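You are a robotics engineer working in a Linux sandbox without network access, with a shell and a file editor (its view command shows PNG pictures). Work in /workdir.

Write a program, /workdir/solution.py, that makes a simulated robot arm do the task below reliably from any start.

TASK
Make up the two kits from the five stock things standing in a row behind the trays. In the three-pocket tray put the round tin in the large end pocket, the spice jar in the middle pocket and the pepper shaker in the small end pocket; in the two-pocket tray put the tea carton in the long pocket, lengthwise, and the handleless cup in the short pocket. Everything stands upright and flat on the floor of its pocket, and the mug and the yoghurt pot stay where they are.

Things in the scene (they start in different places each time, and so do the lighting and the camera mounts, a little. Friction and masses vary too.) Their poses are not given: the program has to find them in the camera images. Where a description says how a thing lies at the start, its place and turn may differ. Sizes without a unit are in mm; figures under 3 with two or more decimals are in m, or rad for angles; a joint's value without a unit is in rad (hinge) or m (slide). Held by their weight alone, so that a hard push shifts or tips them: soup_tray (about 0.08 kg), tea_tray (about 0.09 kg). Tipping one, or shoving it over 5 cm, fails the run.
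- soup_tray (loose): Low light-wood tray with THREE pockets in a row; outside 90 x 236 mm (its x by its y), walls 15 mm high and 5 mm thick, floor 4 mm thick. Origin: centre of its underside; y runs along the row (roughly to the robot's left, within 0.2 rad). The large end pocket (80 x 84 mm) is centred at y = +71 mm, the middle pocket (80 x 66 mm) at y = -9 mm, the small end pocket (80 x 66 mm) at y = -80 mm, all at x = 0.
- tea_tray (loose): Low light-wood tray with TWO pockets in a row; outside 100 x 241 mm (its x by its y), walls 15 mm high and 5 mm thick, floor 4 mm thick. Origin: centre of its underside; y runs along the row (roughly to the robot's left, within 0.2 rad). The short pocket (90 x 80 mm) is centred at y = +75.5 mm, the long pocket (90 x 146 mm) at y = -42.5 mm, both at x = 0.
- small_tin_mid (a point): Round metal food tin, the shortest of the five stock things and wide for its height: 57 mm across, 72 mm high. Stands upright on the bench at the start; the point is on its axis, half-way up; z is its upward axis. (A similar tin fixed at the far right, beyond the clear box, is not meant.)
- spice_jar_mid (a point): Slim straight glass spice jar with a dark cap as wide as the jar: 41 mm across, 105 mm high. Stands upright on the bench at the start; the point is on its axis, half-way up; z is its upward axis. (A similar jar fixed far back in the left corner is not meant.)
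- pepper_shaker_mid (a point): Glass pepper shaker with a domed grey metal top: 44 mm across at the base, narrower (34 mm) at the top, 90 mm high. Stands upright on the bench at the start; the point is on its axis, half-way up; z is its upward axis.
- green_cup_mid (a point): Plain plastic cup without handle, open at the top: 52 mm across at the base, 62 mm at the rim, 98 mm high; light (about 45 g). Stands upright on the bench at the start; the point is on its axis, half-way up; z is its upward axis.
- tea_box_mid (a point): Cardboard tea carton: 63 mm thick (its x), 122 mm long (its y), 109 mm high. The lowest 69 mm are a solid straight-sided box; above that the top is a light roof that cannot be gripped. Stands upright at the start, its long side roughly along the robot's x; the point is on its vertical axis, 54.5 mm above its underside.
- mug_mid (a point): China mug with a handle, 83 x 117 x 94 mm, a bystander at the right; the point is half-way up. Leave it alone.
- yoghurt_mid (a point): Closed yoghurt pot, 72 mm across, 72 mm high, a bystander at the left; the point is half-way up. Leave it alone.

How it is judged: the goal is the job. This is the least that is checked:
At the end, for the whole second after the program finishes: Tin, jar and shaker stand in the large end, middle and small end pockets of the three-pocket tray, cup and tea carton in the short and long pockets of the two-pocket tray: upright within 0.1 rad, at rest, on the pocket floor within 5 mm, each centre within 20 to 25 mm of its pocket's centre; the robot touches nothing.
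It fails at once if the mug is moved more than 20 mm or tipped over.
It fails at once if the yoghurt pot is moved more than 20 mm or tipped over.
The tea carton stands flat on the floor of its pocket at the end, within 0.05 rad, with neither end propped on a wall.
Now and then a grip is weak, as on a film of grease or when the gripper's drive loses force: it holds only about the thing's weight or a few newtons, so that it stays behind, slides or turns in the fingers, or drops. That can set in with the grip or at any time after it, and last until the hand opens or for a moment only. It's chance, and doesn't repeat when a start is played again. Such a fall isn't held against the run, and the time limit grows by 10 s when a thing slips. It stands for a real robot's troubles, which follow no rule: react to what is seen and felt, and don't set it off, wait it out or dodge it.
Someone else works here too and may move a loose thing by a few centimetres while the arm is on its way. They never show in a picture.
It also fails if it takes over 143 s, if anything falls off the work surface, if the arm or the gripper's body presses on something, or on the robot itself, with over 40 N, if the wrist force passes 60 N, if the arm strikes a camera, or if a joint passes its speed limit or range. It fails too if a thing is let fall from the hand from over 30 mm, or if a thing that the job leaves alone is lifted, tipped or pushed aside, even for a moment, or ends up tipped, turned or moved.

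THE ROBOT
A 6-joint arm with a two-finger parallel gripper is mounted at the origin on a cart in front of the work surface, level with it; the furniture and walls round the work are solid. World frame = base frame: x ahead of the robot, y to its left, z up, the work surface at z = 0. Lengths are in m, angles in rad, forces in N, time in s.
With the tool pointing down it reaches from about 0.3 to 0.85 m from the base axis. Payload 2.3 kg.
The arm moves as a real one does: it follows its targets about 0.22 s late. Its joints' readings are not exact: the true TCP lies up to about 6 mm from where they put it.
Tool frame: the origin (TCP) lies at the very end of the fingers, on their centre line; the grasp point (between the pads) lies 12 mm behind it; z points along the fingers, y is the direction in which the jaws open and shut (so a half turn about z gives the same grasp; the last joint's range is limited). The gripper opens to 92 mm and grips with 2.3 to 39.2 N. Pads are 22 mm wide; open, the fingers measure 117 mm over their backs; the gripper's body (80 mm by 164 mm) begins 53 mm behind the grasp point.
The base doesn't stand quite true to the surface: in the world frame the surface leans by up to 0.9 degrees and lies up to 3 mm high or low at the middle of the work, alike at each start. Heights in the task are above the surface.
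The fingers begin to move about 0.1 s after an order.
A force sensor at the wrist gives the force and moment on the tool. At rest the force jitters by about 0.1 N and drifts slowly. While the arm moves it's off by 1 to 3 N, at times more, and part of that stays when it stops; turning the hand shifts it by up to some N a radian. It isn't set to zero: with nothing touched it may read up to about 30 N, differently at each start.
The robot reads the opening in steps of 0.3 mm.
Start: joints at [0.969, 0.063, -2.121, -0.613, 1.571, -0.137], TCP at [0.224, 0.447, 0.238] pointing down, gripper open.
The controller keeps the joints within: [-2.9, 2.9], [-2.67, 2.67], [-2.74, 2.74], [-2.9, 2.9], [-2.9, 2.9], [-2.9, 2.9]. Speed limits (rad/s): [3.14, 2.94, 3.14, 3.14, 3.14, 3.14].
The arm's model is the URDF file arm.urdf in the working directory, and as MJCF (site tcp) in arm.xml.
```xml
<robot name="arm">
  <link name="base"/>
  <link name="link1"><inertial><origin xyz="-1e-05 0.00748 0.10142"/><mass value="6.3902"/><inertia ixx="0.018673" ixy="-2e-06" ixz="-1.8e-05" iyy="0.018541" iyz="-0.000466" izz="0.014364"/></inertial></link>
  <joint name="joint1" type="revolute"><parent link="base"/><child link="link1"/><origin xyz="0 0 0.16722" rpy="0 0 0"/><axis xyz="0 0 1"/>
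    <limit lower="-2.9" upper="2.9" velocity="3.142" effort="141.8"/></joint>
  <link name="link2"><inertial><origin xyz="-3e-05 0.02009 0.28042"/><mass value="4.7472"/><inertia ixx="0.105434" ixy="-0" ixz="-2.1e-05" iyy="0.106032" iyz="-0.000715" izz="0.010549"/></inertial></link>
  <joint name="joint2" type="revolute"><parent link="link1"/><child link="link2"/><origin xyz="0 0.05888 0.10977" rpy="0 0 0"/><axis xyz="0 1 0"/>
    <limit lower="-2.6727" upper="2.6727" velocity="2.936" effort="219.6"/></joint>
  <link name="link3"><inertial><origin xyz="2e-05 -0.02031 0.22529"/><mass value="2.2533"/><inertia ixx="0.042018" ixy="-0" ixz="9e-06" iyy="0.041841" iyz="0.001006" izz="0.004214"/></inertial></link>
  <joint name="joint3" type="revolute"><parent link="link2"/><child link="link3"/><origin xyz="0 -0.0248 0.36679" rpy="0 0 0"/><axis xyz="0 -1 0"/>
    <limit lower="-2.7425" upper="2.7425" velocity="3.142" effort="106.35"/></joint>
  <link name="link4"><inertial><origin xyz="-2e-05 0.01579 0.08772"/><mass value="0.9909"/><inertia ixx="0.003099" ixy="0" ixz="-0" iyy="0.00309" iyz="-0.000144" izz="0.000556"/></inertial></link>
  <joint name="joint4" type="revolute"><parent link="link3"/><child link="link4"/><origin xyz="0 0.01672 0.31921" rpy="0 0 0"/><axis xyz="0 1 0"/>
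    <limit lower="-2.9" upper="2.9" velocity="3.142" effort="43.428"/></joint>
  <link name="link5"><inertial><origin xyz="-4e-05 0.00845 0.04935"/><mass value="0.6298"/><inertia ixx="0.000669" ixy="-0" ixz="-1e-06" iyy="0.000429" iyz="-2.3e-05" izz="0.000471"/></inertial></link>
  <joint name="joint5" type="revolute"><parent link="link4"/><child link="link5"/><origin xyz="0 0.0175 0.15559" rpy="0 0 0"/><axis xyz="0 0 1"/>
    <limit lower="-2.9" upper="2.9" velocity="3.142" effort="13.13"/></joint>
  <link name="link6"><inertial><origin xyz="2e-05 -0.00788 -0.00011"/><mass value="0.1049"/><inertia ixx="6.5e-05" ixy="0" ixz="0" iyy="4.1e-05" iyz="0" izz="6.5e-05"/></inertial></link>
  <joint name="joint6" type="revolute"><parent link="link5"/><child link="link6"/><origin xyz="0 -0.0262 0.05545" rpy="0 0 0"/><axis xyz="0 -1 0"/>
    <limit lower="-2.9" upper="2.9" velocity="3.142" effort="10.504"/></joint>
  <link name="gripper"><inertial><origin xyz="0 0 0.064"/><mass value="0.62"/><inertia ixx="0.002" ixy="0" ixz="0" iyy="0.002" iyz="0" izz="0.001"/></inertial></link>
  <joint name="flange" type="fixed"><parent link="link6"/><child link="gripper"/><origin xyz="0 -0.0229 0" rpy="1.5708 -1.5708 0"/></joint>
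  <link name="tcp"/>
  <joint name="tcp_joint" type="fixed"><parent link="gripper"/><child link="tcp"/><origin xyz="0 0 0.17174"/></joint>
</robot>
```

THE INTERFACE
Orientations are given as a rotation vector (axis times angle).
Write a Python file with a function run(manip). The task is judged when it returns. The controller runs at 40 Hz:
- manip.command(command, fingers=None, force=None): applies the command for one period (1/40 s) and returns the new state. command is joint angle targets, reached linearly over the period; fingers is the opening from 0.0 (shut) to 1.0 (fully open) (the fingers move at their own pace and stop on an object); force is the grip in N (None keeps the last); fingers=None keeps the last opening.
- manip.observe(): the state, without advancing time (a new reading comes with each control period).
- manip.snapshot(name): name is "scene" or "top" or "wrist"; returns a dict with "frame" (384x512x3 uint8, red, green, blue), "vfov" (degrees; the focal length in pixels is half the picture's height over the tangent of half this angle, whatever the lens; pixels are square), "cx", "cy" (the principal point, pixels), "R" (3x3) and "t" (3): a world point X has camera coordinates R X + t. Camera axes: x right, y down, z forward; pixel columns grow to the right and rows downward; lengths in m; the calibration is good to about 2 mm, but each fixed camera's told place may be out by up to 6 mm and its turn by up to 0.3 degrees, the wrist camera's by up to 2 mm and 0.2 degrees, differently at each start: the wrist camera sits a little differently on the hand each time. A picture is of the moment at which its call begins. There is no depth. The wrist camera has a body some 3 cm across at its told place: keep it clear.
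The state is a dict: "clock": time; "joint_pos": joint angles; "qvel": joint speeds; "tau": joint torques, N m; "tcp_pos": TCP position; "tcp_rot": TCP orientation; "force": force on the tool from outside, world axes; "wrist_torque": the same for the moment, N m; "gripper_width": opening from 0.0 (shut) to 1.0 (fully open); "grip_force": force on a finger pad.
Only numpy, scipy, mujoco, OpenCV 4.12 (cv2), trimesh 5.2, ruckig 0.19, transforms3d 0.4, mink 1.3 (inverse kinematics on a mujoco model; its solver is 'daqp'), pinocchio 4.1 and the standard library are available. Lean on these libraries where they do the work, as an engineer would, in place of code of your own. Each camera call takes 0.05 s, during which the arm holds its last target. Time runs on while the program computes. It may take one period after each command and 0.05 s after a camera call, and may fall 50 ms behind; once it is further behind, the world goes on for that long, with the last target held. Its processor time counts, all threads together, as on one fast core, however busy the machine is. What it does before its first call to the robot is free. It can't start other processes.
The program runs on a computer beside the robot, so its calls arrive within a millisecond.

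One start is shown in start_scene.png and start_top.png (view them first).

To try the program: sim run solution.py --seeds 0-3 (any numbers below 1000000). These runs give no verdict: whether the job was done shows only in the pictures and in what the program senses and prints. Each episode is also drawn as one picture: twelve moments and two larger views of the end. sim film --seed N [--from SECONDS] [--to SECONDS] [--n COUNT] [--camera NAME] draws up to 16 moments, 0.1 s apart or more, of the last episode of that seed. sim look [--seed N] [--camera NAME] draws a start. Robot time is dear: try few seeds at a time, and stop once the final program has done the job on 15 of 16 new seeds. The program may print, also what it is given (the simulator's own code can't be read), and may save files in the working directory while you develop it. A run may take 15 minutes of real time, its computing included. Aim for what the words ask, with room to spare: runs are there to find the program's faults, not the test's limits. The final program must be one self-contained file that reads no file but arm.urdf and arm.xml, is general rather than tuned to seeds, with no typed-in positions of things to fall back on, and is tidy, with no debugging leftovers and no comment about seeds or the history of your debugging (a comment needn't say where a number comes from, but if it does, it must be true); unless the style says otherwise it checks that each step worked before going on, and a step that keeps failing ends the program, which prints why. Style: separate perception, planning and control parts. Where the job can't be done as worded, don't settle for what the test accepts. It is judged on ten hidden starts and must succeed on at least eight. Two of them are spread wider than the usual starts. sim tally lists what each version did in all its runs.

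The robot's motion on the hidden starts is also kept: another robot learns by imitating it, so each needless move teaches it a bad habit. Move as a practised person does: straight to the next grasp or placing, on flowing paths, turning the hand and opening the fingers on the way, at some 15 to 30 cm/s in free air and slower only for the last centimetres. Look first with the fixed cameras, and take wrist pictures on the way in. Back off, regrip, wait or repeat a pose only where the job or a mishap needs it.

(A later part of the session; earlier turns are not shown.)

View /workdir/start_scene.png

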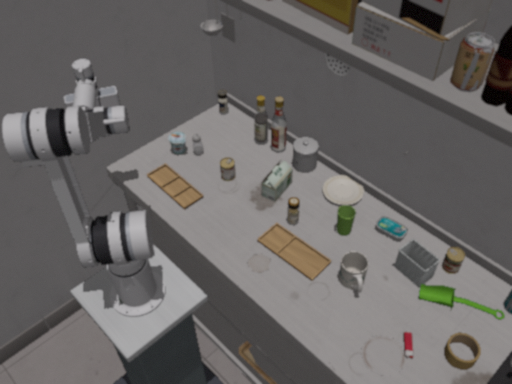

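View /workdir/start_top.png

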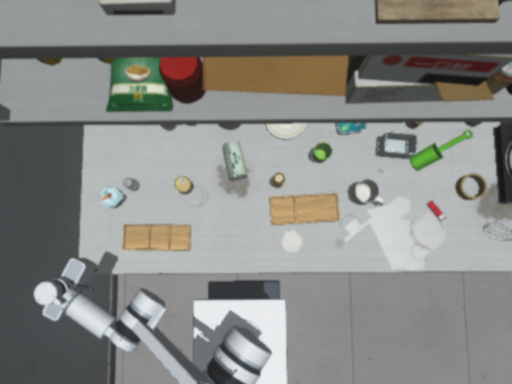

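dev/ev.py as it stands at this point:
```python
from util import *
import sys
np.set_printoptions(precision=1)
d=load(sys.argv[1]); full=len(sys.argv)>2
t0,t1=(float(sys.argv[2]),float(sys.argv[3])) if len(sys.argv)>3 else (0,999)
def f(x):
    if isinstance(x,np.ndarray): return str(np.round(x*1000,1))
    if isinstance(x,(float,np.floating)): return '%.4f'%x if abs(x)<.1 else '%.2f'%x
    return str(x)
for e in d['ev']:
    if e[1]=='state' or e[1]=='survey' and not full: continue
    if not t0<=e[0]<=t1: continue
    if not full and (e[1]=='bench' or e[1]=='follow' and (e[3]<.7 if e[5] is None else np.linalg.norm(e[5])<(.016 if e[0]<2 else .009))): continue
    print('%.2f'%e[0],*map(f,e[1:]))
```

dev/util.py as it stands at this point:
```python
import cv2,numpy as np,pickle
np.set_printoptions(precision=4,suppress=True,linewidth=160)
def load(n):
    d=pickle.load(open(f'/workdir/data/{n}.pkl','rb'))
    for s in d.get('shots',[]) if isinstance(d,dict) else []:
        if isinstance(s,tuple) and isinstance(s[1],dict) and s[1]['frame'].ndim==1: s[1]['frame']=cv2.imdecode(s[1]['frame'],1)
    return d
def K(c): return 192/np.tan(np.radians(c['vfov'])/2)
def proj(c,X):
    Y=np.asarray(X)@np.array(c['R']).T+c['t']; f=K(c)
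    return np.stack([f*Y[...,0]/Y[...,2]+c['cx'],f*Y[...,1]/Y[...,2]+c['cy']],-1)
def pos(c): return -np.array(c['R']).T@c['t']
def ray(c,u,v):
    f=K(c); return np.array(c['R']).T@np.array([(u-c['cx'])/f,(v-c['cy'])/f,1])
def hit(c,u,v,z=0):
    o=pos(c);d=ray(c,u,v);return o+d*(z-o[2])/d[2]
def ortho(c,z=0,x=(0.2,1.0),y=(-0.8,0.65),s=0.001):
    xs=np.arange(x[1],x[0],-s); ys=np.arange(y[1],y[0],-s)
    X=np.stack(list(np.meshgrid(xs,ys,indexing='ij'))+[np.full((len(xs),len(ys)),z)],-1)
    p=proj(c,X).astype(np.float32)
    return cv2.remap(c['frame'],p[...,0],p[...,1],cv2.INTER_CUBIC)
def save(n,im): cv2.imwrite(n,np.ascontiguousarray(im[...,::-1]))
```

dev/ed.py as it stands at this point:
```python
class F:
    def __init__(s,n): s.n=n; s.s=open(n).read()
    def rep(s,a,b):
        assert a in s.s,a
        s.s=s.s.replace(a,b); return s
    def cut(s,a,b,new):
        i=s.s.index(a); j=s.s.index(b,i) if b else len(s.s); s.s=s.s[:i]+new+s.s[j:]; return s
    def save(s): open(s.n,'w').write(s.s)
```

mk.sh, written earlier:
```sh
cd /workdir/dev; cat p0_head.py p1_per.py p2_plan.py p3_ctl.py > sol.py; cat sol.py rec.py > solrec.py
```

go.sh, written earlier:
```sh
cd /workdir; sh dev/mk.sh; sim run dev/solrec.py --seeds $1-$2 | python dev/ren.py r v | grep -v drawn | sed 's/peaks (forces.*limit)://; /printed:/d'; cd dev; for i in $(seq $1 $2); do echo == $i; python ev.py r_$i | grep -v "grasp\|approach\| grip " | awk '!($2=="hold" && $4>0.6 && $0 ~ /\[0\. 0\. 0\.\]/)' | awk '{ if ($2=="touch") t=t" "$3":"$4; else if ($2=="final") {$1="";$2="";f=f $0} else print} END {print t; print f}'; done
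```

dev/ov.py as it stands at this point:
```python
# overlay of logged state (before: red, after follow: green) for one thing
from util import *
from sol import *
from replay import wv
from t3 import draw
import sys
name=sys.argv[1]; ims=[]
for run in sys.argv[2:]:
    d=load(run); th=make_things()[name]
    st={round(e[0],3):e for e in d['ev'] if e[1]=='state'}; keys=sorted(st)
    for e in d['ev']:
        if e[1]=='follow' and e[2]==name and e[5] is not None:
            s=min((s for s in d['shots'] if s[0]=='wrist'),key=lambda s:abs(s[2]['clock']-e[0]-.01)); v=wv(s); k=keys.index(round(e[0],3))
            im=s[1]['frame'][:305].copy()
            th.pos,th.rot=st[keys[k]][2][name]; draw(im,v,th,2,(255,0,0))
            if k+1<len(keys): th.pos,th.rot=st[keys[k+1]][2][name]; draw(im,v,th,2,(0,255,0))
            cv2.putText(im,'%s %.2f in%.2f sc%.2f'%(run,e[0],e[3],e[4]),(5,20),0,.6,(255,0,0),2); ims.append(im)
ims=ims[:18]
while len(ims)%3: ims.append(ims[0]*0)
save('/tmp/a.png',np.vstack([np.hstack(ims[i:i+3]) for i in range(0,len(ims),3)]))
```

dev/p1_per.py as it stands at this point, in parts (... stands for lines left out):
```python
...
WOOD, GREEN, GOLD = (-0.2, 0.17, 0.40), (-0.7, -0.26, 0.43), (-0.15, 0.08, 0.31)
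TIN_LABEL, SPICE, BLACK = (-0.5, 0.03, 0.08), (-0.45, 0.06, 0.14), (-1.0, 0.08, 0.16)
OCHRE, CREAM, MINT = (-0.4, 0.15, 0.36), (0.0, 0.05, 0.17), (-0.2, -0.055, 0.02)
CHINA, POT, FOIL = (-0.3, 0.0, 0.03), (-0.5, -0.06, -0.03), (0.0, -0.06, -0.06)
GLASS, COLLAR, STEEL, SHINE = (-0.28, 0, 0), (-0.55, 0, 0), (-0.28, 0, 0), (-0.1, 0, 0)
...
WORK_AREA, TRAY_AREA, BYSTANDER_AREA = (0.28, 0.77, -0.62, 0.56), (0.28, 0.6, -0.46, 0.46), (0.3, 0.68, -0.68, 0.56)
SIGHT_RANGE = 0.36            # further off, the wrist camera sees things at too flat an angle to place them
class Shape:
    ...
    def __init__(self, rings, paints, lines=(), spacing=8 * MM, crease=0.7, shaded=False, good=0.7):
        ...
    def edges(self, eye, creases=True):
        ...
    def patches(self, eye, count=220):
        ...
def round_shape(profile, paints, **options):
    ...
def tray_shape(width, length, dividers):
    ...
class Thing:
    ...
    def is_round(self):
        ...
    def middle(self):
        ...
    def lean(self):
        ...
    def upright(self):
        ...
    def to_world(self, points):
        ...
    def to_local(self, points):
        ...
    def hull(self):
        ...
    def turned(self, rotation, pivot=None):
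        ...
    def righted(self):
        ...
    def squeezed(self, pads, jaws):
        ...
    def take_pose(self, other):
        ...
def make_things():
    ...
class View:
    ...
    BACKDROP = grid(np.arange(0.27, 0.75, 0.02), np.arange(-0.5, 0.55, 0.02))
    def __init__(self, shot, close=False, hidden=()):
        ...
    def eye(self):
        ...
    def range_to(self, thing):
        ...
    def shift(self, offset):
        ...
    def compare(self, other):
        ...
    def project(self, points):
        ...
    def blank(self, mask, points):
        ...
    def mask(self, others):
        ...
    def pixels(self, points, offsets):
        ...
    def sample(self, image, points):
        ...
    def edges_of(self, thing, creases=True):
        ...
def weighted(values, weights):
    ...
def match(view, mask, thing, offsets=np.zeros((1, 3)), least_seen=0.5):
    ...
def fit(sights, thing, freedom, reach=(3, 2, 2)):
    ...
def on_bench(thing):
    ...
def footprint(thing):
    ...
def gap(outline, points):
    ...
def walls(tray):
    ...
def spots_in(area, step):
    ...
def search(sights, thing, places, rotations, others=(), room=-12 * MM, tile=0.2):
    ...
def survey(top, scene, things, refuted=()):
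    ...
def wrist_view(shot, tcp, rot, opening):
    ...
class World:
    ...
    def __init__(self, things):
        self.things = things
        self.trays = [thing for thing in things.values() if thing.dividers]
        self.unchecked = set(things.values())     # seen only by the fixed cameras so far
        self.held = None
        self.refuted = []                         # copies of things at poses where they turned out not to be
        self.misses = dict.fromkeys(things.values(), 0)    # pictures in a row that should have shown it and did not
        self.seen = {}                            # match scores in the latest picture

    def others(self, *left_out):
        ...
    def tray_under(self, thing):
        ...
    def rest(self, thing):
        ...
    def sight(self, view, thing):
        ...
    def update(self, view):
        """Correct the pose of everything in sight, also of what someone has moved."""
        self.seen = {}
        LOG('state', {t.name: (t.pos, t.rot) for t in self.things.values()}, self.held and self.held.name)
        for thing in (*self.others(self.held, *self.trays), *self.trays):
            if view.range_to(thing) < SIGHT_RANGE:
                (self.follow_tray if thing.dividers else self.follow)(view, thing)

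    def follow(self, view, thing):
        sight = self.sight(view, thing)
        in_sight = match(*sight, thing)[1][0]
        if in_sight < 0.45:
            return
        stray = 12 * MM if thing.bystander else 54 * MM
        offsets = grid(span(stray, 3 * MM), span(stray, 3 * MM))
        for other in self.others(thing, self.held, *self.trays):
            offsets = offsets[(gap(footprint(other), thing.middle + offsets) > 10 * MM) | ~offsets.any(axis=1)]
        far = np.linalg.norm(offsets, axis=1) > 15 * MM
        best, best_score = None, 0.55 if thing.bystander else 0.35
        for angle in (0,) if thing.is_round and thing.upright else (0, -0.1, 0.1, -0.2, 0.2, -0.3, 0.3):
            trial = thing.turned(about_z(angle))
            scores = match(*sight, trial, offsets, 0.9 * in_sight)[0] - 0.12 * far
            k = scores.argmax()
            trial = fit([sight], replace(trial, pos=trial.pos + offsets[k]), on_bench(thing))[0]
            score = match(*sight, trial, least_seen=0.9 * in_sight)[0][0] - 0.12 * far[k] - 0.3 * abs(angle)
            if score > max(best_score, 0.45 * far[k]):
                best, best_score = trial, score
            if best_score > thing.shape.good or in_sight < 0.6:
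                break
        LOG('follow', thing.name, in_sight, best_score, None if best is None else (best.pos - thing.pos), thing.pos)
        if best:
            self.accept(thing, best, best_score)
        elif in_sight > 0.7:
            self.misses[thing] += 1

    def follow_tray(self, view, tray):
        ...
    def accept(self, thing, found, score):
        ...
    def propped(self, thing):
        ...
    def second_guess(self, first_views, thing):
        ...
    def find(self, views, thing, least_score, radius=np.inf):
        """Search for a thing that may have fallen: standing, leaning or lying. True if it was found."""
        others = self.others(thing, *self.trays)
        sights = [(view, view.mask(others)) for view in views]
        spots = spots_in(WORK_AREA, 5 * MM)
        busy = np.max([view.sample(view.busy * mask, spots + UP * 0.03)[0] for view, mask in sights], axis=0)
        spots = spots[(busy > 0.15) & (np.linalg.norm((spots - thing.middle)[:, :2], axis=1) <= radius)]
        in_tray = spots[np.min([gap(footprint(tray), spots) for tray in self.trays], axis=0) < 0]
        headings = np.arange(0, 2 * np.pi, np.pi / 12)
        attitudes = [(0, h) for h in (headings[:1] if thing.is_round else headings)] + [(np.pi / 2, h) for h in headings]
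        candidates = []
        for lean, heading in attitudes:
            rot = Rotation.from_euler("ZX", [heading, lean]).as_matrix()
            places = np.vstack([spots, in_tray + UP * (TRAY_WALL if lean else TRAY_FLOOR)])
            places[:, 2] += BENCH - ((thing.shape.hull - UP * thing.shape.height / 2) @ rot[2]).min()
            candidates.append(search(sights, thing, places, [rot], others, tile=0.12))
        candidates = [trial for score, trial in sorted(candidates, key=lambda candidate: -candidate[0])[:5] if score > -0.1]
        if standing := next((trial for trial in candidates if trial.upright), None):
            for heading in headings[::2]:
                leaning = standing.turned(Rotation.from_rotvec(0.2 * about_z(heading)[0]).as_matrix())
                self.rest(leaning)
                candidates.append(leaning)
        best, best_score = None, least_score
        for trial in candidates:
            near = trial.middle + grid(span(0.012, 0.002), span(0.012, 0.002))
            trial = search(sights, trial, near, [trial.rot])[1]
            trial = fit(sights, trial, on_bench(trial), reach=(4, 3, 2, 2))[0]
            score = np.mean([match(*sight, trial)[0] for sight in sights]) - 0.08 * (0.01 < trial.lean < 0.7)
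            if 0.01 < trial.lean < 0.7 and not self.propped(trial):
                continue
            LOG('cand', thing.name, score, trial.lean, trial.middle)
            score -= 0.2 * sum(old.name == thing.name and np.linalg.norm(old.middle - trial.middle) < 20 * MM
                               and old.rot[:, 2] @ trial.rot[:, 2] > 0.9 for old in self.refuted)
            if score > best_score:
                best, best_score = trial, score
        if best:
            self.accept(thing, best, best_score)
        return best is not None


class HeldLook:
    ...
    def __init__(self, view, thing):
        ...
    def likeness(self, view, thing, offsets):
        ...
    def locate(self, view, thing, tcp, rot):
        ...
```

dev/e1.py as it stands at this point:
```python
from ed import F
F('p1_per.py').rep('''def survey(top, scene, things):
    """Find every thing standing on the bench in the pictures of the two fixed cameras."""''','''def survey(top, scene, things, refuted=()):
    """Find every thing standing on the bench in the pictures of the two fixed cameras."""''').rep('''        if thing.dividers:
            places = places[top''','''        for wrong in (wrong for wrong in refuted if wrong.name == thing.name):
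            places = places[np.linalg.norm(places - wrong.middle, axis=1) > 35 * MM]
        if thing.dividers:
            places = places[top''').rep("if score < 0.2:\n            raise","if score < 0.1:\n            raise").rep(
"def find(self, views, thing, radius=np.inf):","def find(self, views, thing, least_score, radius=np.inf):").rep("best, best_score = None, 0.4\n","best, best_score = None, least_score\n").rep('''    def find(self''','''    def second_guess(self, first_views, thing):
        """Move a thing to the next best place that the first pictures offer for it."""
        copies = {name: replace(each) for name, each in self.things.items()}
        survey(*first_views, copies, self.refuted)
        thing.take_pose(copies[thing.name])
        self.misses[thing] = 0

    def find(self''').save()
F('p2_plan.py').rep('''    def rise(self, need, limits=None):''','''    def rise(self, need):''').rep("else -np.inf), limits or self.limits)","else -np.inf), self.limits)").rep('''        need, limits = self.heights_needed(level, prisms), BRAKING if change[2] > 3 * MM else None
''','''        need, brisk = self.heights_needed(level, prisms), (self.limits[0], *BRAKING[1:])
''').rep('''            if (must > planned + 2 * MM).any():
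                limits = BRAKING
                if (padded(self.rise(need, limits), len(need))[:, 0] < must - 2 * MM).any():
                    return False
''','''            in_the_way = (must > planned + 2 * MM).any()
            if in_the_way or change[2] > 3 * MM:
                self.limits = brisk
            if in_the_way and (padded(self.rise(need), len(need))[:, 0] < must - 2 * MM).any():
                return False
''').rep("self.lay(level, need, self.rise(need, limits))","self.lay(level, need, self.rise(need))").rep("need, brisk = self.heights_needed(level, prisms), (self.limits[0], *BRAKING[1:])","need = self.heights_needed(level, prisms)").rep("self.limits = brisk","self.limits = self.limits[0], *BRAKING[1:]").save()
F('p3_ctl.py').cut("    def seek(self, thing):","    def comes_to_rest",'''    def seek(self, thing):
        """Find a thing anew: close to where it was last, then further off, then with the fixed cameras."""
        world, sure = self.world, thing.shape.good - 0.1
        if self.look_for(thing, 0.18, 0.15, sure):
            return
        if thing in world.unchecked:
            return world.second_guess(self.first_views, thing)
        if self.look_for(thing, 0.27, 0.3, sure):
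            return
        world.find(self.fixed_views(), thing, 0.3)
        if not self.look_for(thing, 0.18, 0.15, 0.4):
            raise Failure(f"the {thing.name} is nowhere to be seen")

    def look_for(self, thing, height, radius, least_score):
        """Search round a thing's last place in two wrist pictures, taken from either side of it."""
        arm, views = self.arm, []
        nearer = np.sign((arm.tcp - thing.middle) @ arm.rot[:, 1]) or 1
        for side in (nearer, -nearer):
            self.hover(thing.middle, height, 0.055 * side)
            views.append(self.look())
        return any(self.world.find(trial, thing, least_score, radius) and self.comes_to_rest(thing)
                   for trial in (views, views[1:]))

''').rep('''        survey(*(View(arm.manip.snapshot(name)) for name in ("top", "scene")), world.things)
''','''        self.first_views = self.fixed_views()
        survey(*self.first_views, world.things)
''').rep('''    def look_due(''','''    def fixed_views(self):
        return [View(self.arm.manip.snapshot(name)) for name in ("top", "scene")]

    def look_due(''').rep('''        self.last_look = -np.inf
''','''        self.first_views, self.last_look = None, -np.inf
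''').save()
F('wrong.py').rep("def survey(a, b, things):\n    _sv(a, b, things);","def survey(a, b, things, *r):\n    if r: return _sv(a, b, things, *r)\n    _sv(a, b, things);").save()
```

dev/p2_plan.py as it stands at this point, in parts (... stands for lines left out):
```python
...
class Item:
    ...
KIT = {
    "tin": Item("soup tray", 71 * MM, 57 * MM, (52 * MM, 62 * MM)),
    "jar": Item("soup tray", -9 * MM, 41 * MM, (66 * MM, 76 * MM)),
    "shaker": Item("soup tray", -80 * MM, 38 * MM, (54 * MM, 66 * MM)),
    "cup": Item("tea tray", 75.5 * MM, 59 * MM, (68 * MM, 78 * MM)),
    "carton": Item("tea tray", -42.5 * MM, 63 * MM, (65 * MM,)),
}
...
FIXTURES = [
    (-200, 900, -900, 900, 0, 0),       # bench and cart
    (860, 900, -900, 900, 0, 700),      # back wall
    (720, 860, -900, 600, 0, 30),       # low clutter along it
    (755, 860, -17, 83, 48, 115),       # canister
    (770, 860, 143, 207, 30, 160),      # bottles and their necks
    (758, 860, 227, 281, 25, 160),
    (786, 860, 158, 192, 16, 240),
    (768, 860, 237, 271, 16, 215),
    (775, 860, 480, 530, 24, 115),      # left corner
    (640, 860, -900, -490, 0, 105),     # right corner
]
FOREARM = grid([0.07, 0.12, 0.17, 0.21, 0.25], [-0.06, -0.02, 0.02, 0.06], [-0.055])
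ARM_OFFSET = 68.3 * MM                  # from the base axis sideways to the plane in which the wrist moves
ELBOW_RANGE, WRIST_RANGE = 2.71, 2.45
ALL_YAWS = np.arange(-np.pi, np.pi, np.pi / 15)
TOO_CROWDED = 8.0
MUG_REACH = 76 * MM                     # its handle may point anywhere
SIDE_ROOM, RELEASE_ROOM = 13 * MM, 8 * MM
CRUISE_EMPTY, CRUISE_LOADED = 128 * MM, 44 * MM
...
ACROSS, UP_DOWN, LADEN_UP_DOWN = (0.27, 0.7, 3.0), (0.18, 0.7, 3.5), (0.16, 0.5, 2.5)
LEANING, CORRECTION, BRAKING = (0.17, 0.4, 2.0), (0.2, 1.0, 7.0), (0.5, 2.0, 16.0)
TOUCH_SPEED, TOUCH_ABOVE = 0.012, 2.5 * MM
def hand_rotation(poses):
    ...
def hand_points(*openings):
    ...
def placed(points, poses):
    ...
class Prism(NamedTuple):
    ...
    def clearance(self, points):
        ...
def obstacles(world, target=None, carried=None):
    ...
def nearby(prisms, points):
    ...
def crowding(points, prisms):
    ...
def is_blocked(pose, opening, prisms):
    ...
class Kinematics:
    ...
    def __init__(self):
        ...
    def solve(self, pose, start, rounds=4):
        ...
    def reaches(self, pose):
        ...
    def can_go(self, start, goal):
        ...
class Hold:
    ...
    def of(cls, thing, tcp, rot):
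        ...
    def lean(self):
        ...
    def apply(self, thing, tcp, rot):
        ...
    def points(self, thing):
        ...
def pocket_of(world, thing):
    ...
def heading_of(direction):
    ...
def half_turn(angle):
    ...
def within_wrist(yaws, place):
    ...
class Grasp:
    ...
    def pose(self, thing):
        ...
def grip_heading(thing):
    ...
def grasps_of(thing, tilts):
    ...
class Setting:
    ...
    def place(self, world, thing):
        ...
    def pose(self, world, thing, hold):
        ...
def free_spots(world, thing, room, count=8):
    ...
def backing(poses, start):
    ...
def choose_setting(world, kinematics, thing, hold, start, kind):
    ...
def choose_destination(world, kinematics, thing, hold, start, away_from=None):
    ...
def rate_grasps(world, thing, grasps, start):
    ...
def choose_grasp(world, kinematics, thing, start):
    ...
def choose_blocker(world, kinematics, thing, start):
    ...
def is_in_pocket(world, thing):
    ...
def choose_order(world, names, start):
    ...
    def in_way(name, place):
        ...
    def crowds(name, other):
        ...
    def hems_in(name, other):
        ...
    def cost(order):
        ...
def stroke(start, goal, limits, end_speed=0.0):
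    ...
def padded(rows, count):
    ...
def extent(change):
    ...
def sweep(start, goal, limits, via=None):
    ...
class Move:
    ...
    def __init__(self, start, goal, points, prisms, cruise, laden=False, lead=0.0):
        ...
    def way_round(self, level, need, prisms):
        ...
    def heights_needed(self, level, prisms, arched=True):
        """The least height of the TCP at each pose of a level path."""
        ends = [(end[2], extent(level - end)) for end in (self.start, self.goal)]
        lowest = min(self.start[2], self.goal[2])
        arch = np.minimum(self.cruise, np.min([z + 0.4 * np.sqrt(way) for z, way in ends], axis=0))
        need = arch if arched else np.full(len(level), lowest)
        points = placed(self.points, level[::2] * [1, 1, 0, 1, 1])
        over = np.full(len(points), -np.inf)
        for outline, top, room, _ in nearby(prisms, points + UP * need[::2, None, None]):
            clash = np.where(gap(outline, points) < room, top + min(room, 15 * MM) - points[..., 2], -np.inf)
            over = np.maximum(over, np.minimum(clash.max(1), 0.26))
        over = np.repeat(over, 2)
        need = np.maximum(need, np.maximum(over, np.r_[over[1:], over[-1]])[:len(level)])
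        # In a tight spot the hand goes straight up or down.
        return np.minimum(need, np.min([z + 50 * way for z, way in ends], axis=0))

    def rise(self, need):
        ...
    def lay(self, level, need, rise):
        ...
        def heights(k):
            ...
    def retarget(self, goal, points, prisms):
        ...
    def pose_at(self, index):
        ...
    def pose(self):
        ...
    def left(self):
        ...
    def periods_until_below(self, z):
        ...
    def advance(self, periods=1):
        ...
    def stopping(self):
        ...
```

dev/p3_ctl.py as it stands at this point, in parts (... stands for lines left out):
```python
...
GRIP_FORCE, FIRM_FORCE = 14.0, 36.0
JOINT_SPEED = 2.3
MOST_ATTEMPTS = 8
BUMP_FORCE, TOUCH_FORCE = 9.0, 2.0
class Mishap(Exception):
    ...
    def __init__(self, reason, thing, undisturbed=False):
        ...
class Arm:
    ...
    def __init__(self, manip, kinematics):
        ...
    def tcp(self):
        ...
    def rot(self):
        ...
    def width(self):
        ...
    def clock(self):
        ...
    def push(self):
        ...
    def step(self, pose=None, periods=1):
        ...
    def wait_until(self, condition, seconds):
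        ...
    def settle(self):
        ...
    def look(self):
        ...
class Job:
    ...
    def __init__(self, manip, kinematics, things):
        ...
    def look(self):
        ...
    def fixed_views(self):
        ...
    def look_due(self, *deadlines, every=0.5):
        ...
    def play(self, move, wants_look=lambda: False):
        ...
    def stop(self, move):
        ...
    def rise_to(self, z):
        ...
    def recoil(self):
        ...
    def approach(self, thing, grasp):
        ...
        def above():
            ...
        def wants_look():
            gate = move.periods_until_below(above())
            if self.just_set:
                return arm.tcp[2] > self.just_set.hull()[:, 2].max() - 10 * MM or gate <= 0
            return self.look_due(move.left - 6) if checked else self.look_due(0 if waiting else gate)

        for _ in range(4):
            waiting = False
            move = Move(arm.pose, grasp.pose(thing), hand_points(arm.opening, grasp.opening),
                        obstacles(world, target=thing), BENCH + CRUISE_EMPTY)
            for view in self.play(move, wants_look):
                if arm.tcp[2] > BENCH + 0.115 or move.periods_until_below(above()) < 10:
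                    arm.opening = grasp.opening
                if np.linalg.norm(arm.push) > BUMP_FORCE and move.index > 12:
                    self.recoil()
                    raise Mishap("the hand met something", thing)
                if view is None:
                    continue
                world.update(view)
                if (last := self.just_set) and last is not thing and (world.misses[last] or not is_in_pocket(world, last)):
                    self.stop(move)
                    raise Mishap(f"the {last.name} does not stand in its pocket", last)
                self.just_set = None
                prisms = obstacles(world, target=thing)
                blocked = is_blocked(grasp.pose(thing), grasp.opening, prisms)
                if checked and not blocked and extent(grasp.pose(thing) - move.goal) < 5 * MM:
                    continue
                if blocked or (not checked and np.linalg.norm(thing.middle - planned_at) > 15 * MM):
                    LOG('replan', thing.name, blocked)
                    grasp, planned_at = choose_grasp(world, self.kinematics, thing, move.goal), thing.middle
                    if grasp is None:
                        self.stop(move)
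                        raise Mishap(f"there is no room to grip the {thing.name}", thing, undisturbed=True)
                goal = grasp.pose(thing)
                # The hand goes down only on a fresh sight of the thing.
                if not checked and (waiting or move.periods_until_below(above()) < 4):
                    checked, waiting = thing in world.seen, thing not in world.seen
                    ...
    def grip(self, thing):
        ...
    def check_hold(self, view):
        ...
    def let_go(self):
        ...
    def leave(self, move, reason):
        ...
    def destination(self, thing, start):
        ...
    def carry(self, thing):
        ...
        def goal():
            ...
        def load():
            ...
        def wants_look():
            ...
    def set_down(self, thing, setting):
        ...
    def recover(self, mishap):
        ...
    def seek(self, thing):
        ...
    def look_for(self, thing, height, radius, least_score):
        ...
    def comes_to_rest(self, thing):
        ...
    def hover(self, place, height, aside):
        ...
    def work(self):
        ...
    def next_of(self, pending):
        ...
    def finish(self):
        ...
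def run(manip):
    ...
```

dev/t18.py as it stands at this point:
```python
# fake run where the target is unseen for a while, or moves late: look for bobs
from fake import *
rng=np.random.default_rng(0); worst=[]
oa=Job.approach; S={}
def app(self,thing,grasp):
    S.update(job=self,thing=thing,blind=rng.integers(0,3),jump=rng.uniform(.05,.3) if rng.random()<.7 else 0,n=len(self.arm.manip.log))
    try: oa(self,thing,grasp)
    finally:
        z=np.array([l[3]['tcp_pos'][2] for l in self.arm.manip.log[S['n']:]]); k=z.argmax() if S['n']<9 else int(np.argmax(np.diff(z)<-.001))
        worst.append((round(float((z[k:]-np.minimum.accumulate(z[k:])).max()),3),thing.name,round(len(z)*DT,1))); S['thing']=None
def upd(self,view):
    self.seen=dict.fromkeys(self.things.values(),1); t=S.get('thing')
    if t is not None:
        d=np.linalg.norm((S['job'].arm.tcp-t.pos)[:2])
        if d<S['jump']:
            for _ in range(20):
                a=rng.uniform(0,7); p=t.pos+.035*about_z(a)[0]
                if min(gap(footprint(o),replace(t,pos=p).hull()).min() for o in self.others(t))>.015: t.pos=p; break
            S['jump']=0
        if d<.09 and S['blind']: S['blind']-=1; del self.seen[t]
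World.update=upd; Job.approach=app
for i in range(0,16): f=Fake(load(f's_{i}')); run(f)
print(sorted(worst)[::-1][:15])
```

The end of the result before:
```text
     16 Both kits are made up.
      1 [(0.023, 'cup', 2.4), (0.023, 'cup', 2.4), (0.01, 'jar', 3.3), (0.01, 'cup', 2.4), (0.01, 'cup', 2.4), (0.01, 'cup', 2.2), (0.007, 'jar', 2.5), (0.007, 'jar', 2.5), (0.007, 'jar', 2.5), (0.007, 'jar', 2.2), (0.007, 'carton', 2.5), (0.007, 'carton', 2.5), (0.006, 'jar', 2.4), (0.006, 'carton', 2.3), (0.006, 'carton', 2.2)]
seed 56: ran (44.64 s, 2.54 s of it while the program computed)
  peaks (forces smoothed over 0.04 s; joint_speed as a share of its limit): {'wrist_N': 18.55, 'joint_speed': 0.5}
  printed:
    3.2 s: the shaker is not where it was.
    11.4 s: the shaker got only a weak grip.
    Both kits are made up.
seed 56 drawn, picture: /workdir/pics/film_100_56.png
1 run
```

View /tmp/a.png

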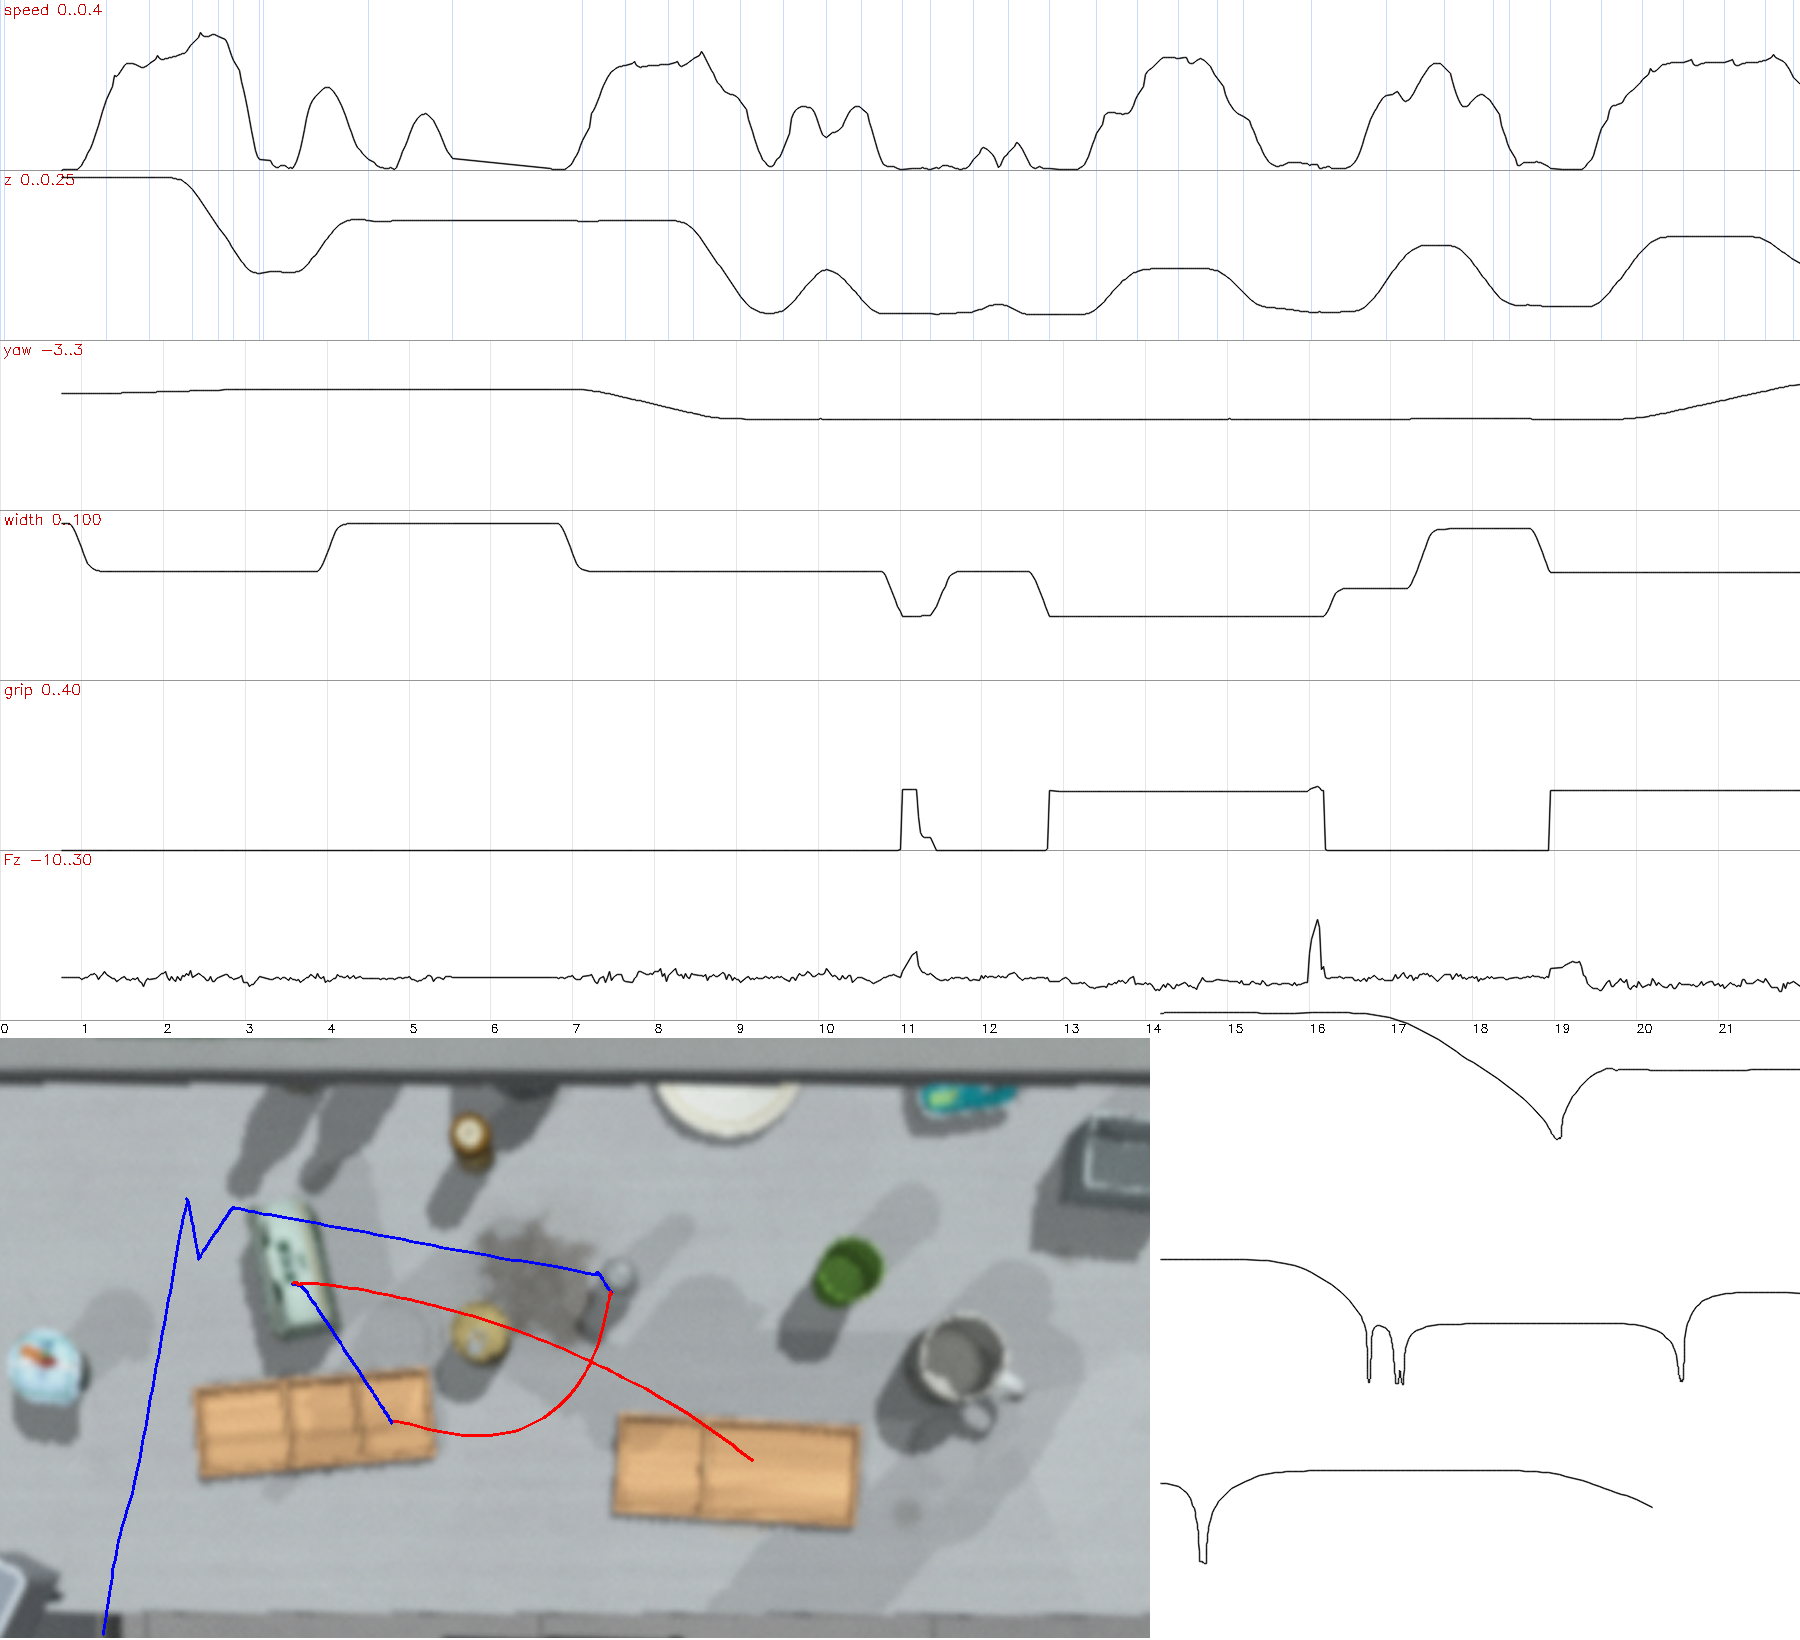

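```bash
cd /workdir/dev && export OPENBLAS_NUM_THREADS=1; python ev.py t_56 5.6 13.5 | grep -v "follow [^s]\|follow soup\|cand" | cut -c1-170; sed -i "s/if e\[1\]=='follow' and e\[2\]==name and e\[5\] is not None:/if e[1]=='follow' and e[2]==name and e[5] is not None and e[0]<float(__import__('os').environ.get('T',99)):/" ov.py; T=13 python ov.py shaker t_56
```

View /tmp/a.png

```text
8.47 follow shaker 0.59 0.47 [ 4.5 11.5  0. ] [580.2 -58.2  -4.5]
9.05 follow shaker 1.00 0.57 [-19.5 -14.9   0. ] [584.8 -46.7  -4.5]
9.57 follow shaker 0.56 1.08 [-0.5 -0.2  0. ] [565.3 -61.6  -4.5]
10.10 follow shaker 1.00 0.82 [ 0.5 -0.2  0. ] [564.8 -61.8  -4.5]
10.53 follow shaker 1.00 0.86 [ 0.1 -0.2  0. ] [565.3 -61.9  -4.5]
11.03 grip shaker 0.0374 14.35 [-0.1 -0.   1.3]
11.38 MISHAP the shaker got only a weak grip
11.38 follow shaker 0.47 0.74 [ 0.1  0.9 -0. ] [565.2 -61.6  -4.5]
11.57 grasp shaker Grasp(point=array([0.   , 0.   , 0.054]), yaw=np.float64(0.20943951023931712), tilt=0, opening=0.064, cost=0.0) 0.0000
11.57 approach shaker
11.90 follow shaker 0.85 0.78 [-0.  -0.1  0. ] [565.3 -60.7  -4.5]
12.32 follow shaker 0.89 0.76 [ 0.2 -0.2  0. ] [565.3 -60.8  -4.5]
12.82 grip shaker 0.0376 13.93 [-0.5  0.1  0.1]
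13.40 hold shaker 0.94 [0. 0. 0.] -0.0008 0.0376 13.73 [565.  -60.6  46.1]
```

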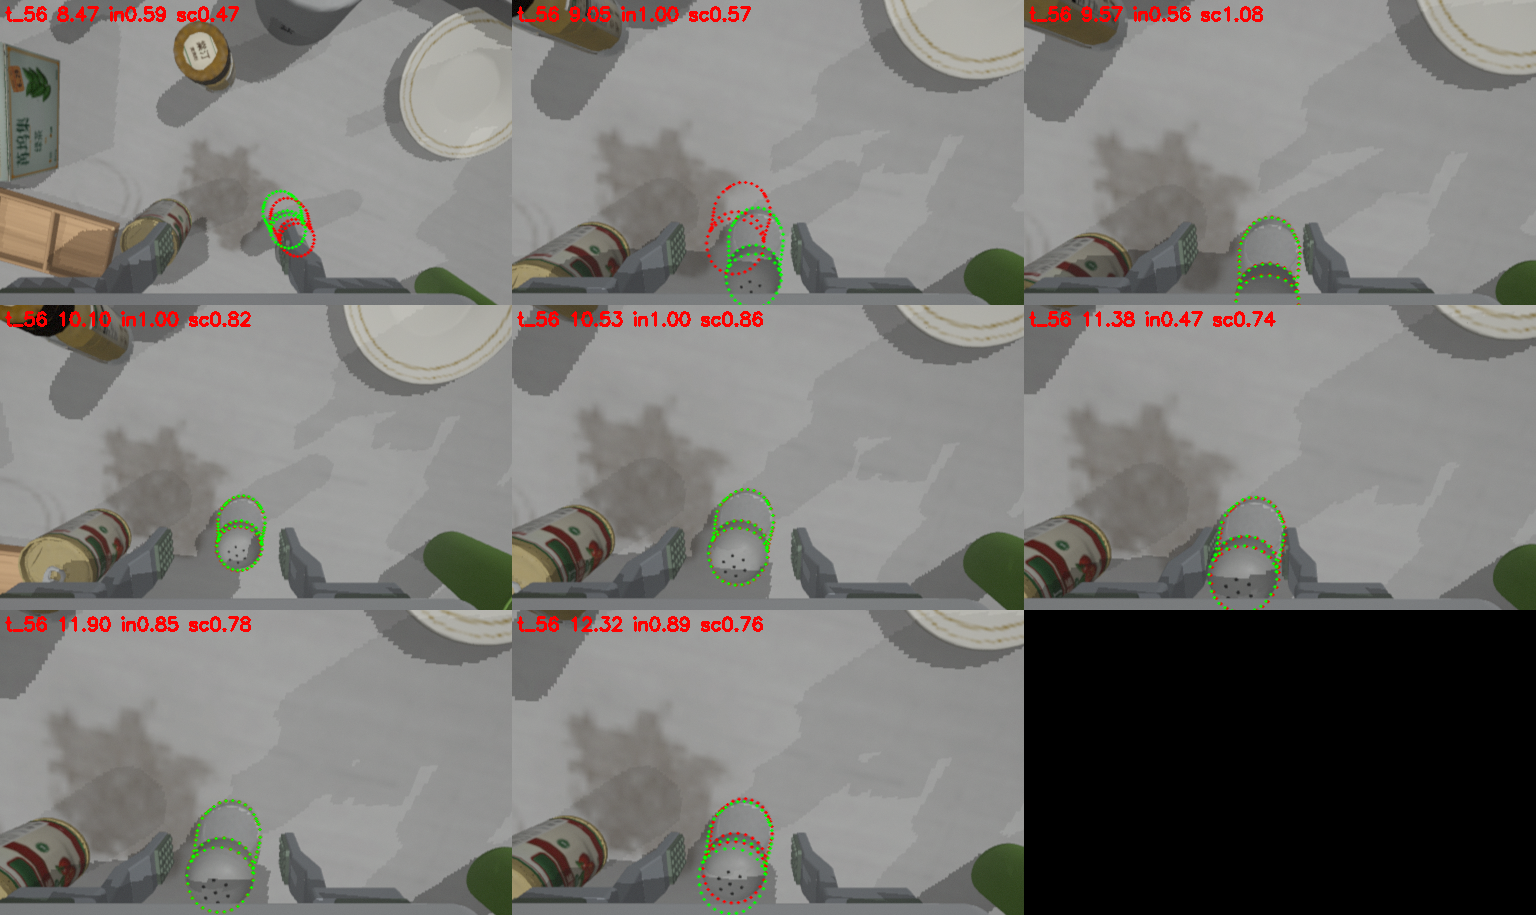

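```bash
cd /workdir/dev && export OPENBLAS_NUM_THREADS=1; cat > t19.py <<'E'
from util import *
import sys
R=[]
for r in sys.argv[1:]:
    d=load(r); cur=None
    for e in d['ev']:
        if e[1]=='approach': cur=e[2]; F=[]
        elif e[1]=='follow' and e[2]==cur: F.append(e)
        elif e[1]=='grip' and cur:
            if len(F)>1: R.append((round(F[-2][3],2),round(F[-2][4],2),r,cur,round(e[0],1),'next corr %.1f'%(np.linalg.norm(F[-1][5])*1e3) if F[-1][5] is not None else None,'dt %.2f'%(e[0]-F[-2][0])))
            else: R.append((0,0,r,cur,round(e[0],1),len(F)))
            cur=None
print(len(R))
for x in sorted(R,key=lambda x:x[0])[:16]: print(*x)
print()
for x in sorted([x for x in R if x[3]!='carton'],key=lambda x:x[1])[:12]: print(*x)
print()
for x in sorted([x for x in R if x[3]=='carton'],key=lambda x:x[1])[:5]: print(*x)
E
python t19.py $(for i in $(seq 4 17); do echo r_$i; done) t_22 t_56
```

```text
86
0 0 r_6 tin 12.3 1
0 0 r_10 tin 5.5 1
0 0 r_10 tin 7.6 1
0.59 1.02 r_5 jar 22.4 next corr 1.0 dt 1.05
0.63 0.89 r_17 jar 33.0 next corr 0.2 dt 1.05
0.71 0.84 r_10 jar 18.5 next corr 1.4 dt 1.10
0.72 0.72 t_56 carton 18.9 next corr 0.4 dt 0.70
0.74 1.04 r_16 jar 9.2 next corr 0.5 dt 1.00
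0.77 0.99 r_14 jar 15.8 next corr 0.1 dt 0.90
0.78 0.9 r_4 jar 11.2 next corr 0.1 dt 1.00
0.78 0.81 r_15 shaker 14.9 next corr 3.9 dt 1.02
0.79 0.99 r_15 jar 3.6 next corr 2.3 dt 1.03
0.82 1.03 r_8 cup 10.5 next corr 0.7 dt 0.97
0.83 0.95 r_14 cup 27.1 next corr 0.9 dt 1.02
0.85 1.02 r_13 jar 14.6 next corr 0.1 dt 1.07
0.85 0.78 t_56 shaker 12.8 next corr 0.2 dt 0.92

0 0 r_6 tin 12.3 1
0 0 r_10 tin 5.5 1
0 0 r_10 tin 7.6 1
0.86 0.47 r_11 shaker 30.5 next corr 4.8 dt 1.10
1.0 0.54 r_8 shaker 15.6 next corr 2.5 dt 1.03
1.0 0.54 r_16 shaker 22.1 next corr 1.2 dt 1.10
0.95 0.59 r_14 shaker 21.7 next corr 0.7 dt 1.10
0.94 0.66 r_7 shaker 10.3 next corr 0.1 dt 1.12
0.9 0.68 r_17 shaker 4.3 next corr 0.9 dt 1.03
1.0 0.7 r_12 shaker 24.3 next corr 0.2 dt 1.10
0.91 0.73 r_17 shaker 9.0 next corr 0.3 dt 0.93
1.0 0.75 r_5 shaker 10.6 next corr 1.6 dt 1.05

1.0 0.59 r_15 carton 25.6 next corr 2.4 dt 1.10
1.0 0.59 r_17 carton 14.3 next corr 1.3 dt 1.08
1.0 0.61 r_14 carton 9.5 next corr 0.6 dt 1.07
1.0 0.64 r_5 carton 28.2 next corr 3.4 dt 1.08
0.86 0.65 r_7 carton 28.7 next corr 0.8 dt 1.07
```

```bash
cd /workdir/dev && export OPENBLAS_NUM_THREADS=1; cat > e1.py <<'E'
from ed import F
F('p1_per.py').rep('''        self.seen = {}                            # match scores in the latest picture
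''','''        self.seen = {}                            # match scores in the latest picture
        self.well_seen = set()                    # what that picture showed both fully and clearly
''').rep('''        self.seen = {}
''','''        self.seen, self.well_seen = {}, set()
''').rep('''            self.accept(thing, best, best_score)
        elif in_sight''','''            self.accept(thing, best, best_score)
            if in_sight * best_score > 0.42:
                self.well_seen.add(thing)
        elif in_sight''').save()
F('p2_plan.py').rep("need = arch if arched else","need = arch if arched and extent(self.goal - self.start) > 15 * MM else").save()
F('p3_ctl.py').rep("checked, waiting = thing in world.seen, thing not in world.seen","checked, waiting = thing in world.well_seen, thing not in world.well_seen").rep("only on a fresh sight","only on a fresh, good sight").save()
F('fake.py').rep("self.seen=dict.fromkeys(self.things.values(),1)","self.seen=self.well_seen=dict.fromkeys(self.things.values(),1)").save()
F('t18.py').rep("self.seen=dict.fromkeys(self.things.values(),1)","self.seen=self.well_seen=dict.fromkeys(self.things.values(),1)").save()
E
python e1.py; sh mk.sh; python t18.py | sort | uniq -c; sh go.sh 52 52; sh go.sh 30 30;  sh go.sh 44 44
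```

```text
     16 Both kits are made up.
      1 [(0.023, 'cup', 2.4), (0.023, 'cup', 2.4), (0.01, 'jar', 3.3), (0.01, 'cup', 2.4), (0.01, 'cup', 2.4), (0.01, 'cup', 2.2), (0.007, 'jar', 2.5), (0.007, 'jar', 2.5), (0.007, 'jar', 2.5), (0.007, 'jar', 2.2), (0.007, 'carton', 2.5), (0.007, 'carton', 2.5), (0.006, 'jar', 2.4), (0.006, 'carton', 2.3), (0.006, 'carton', 2.2)]
seed 52: ran (33.93 s, 1.06 s of it while the program computed)
   {'wrist_N': 14.55, 'joint_speed': 0.3}
    Both kits are made up.
1 run
== 52
1.94 follow yoghurt 1.00 0.55 None [487.4 367.6  -4.5]
2.47 follow yoghurt 1.00 0.55 None [487.5 368.5  -4.5]
2.77 follow yoghurt 0.77 0.70 [12.1  5.6  0. ] [487.9 368.3  -4.5]
29.33 follow yoghurt 1.00 0.55 None [500.2 373.5  -4.5]
29.71 follow yoghurt 1.00 0.55 None [500.2 373.5  -4.5]
30.03 follow yoghurt 0.83 0.55 None [500.2 373.5  -4.5]
30.91 follow yoghurt 0.75 0.55 None [500.2 373.5  -4.5]
32.23 follow yoghurt 1.00 0.55 None [500.2 373.5  -4.5]
 carton:-0.0002 shaker:-0.0000 jar:0.0002 tin:-0.0001 cup:-0.0011
  tin [ 2.3 2.2 -0. ]  jar [ 0.5 0.4 -0. ]  shaker [-0.6 -0. -0. ]  cup [ 0.9 3.2 -0. ]  carton [ 0.5 -2.3 -0. ]
seed 30: ran (33.82 s, 0.94 s of it while the program computed)
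   {'wrist_N': 15.61, 'joint_speed': 0.49}
    Both kits are made up.
1 run
== 30
 tin:-0.0003 jar:-0.0001 cup:-0.0001 carton:0.0000 shaker:-0.0002
  tin [-1.5 -3.1 -0. ]  jar [-0.6 -4. -0. ]  shaker [-0.1 3.1 0. ]  cup [ 3.5 1.7 -0. ]  carton [ 0.2 -1.6 -0. ]
seed 44: ran (37.36 s, 1.31 s of it while the program computed)
   {'wrist_N': 14.58, 'joint_speed': 0.3}
    Both kits are made up.
1 run
== 44
1.37 follow yoghurt 1.00 0.58 [-11.1 -12.    0. ] [514.3 435.3  -4.5]
1.37 follow shaker 0.54 0.97 [ -9.  -18.2   0. ] [566.3 351.   -4.5]
1.37 follow soup tray 0.72 0.89 [-11.  -13.1   0. ] [398.7 183.4  -4.5]
1.89 follow yoghurt 1.00 0.55 None [495.9 414.   -4.5]
1.89 replan carton False
2.42 follow yoghurt 1.00 0.66 [10.8  9.5  0. ] [495.9 414.   -4.5]
5.46 follow tea tray 0.24 0.92 [-11.    0.9   0. ] [ 407.1 -193.    -4.5]
9.68 follow cup 1.00 0.99 [-4.3  8.9  0. ] [650.8 -79.1  -4.5]
11.66 hold tin 0.84 [-0. -0.  3.] 0.0018 0.0571 14.00 [553.  -99.2 108.9]
25.56 follow tea tray 0.57 0.93 [-3.7  9.2  0. ] [ 399.2 -194.    -4.5]
 carton:0.0002 tin:-0.0002 shaker:0.0006 cup:-0.0001 jar:-0.0004
  tin [-0.6 -1.7 -0. ]  jar [ 3. 1.4 -0. ]  shaker [-1.5 0.7 -0. ]  cup [ 3.2 -1. -0. ]  carton [ 3.8 -2.1 -0. ]
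```

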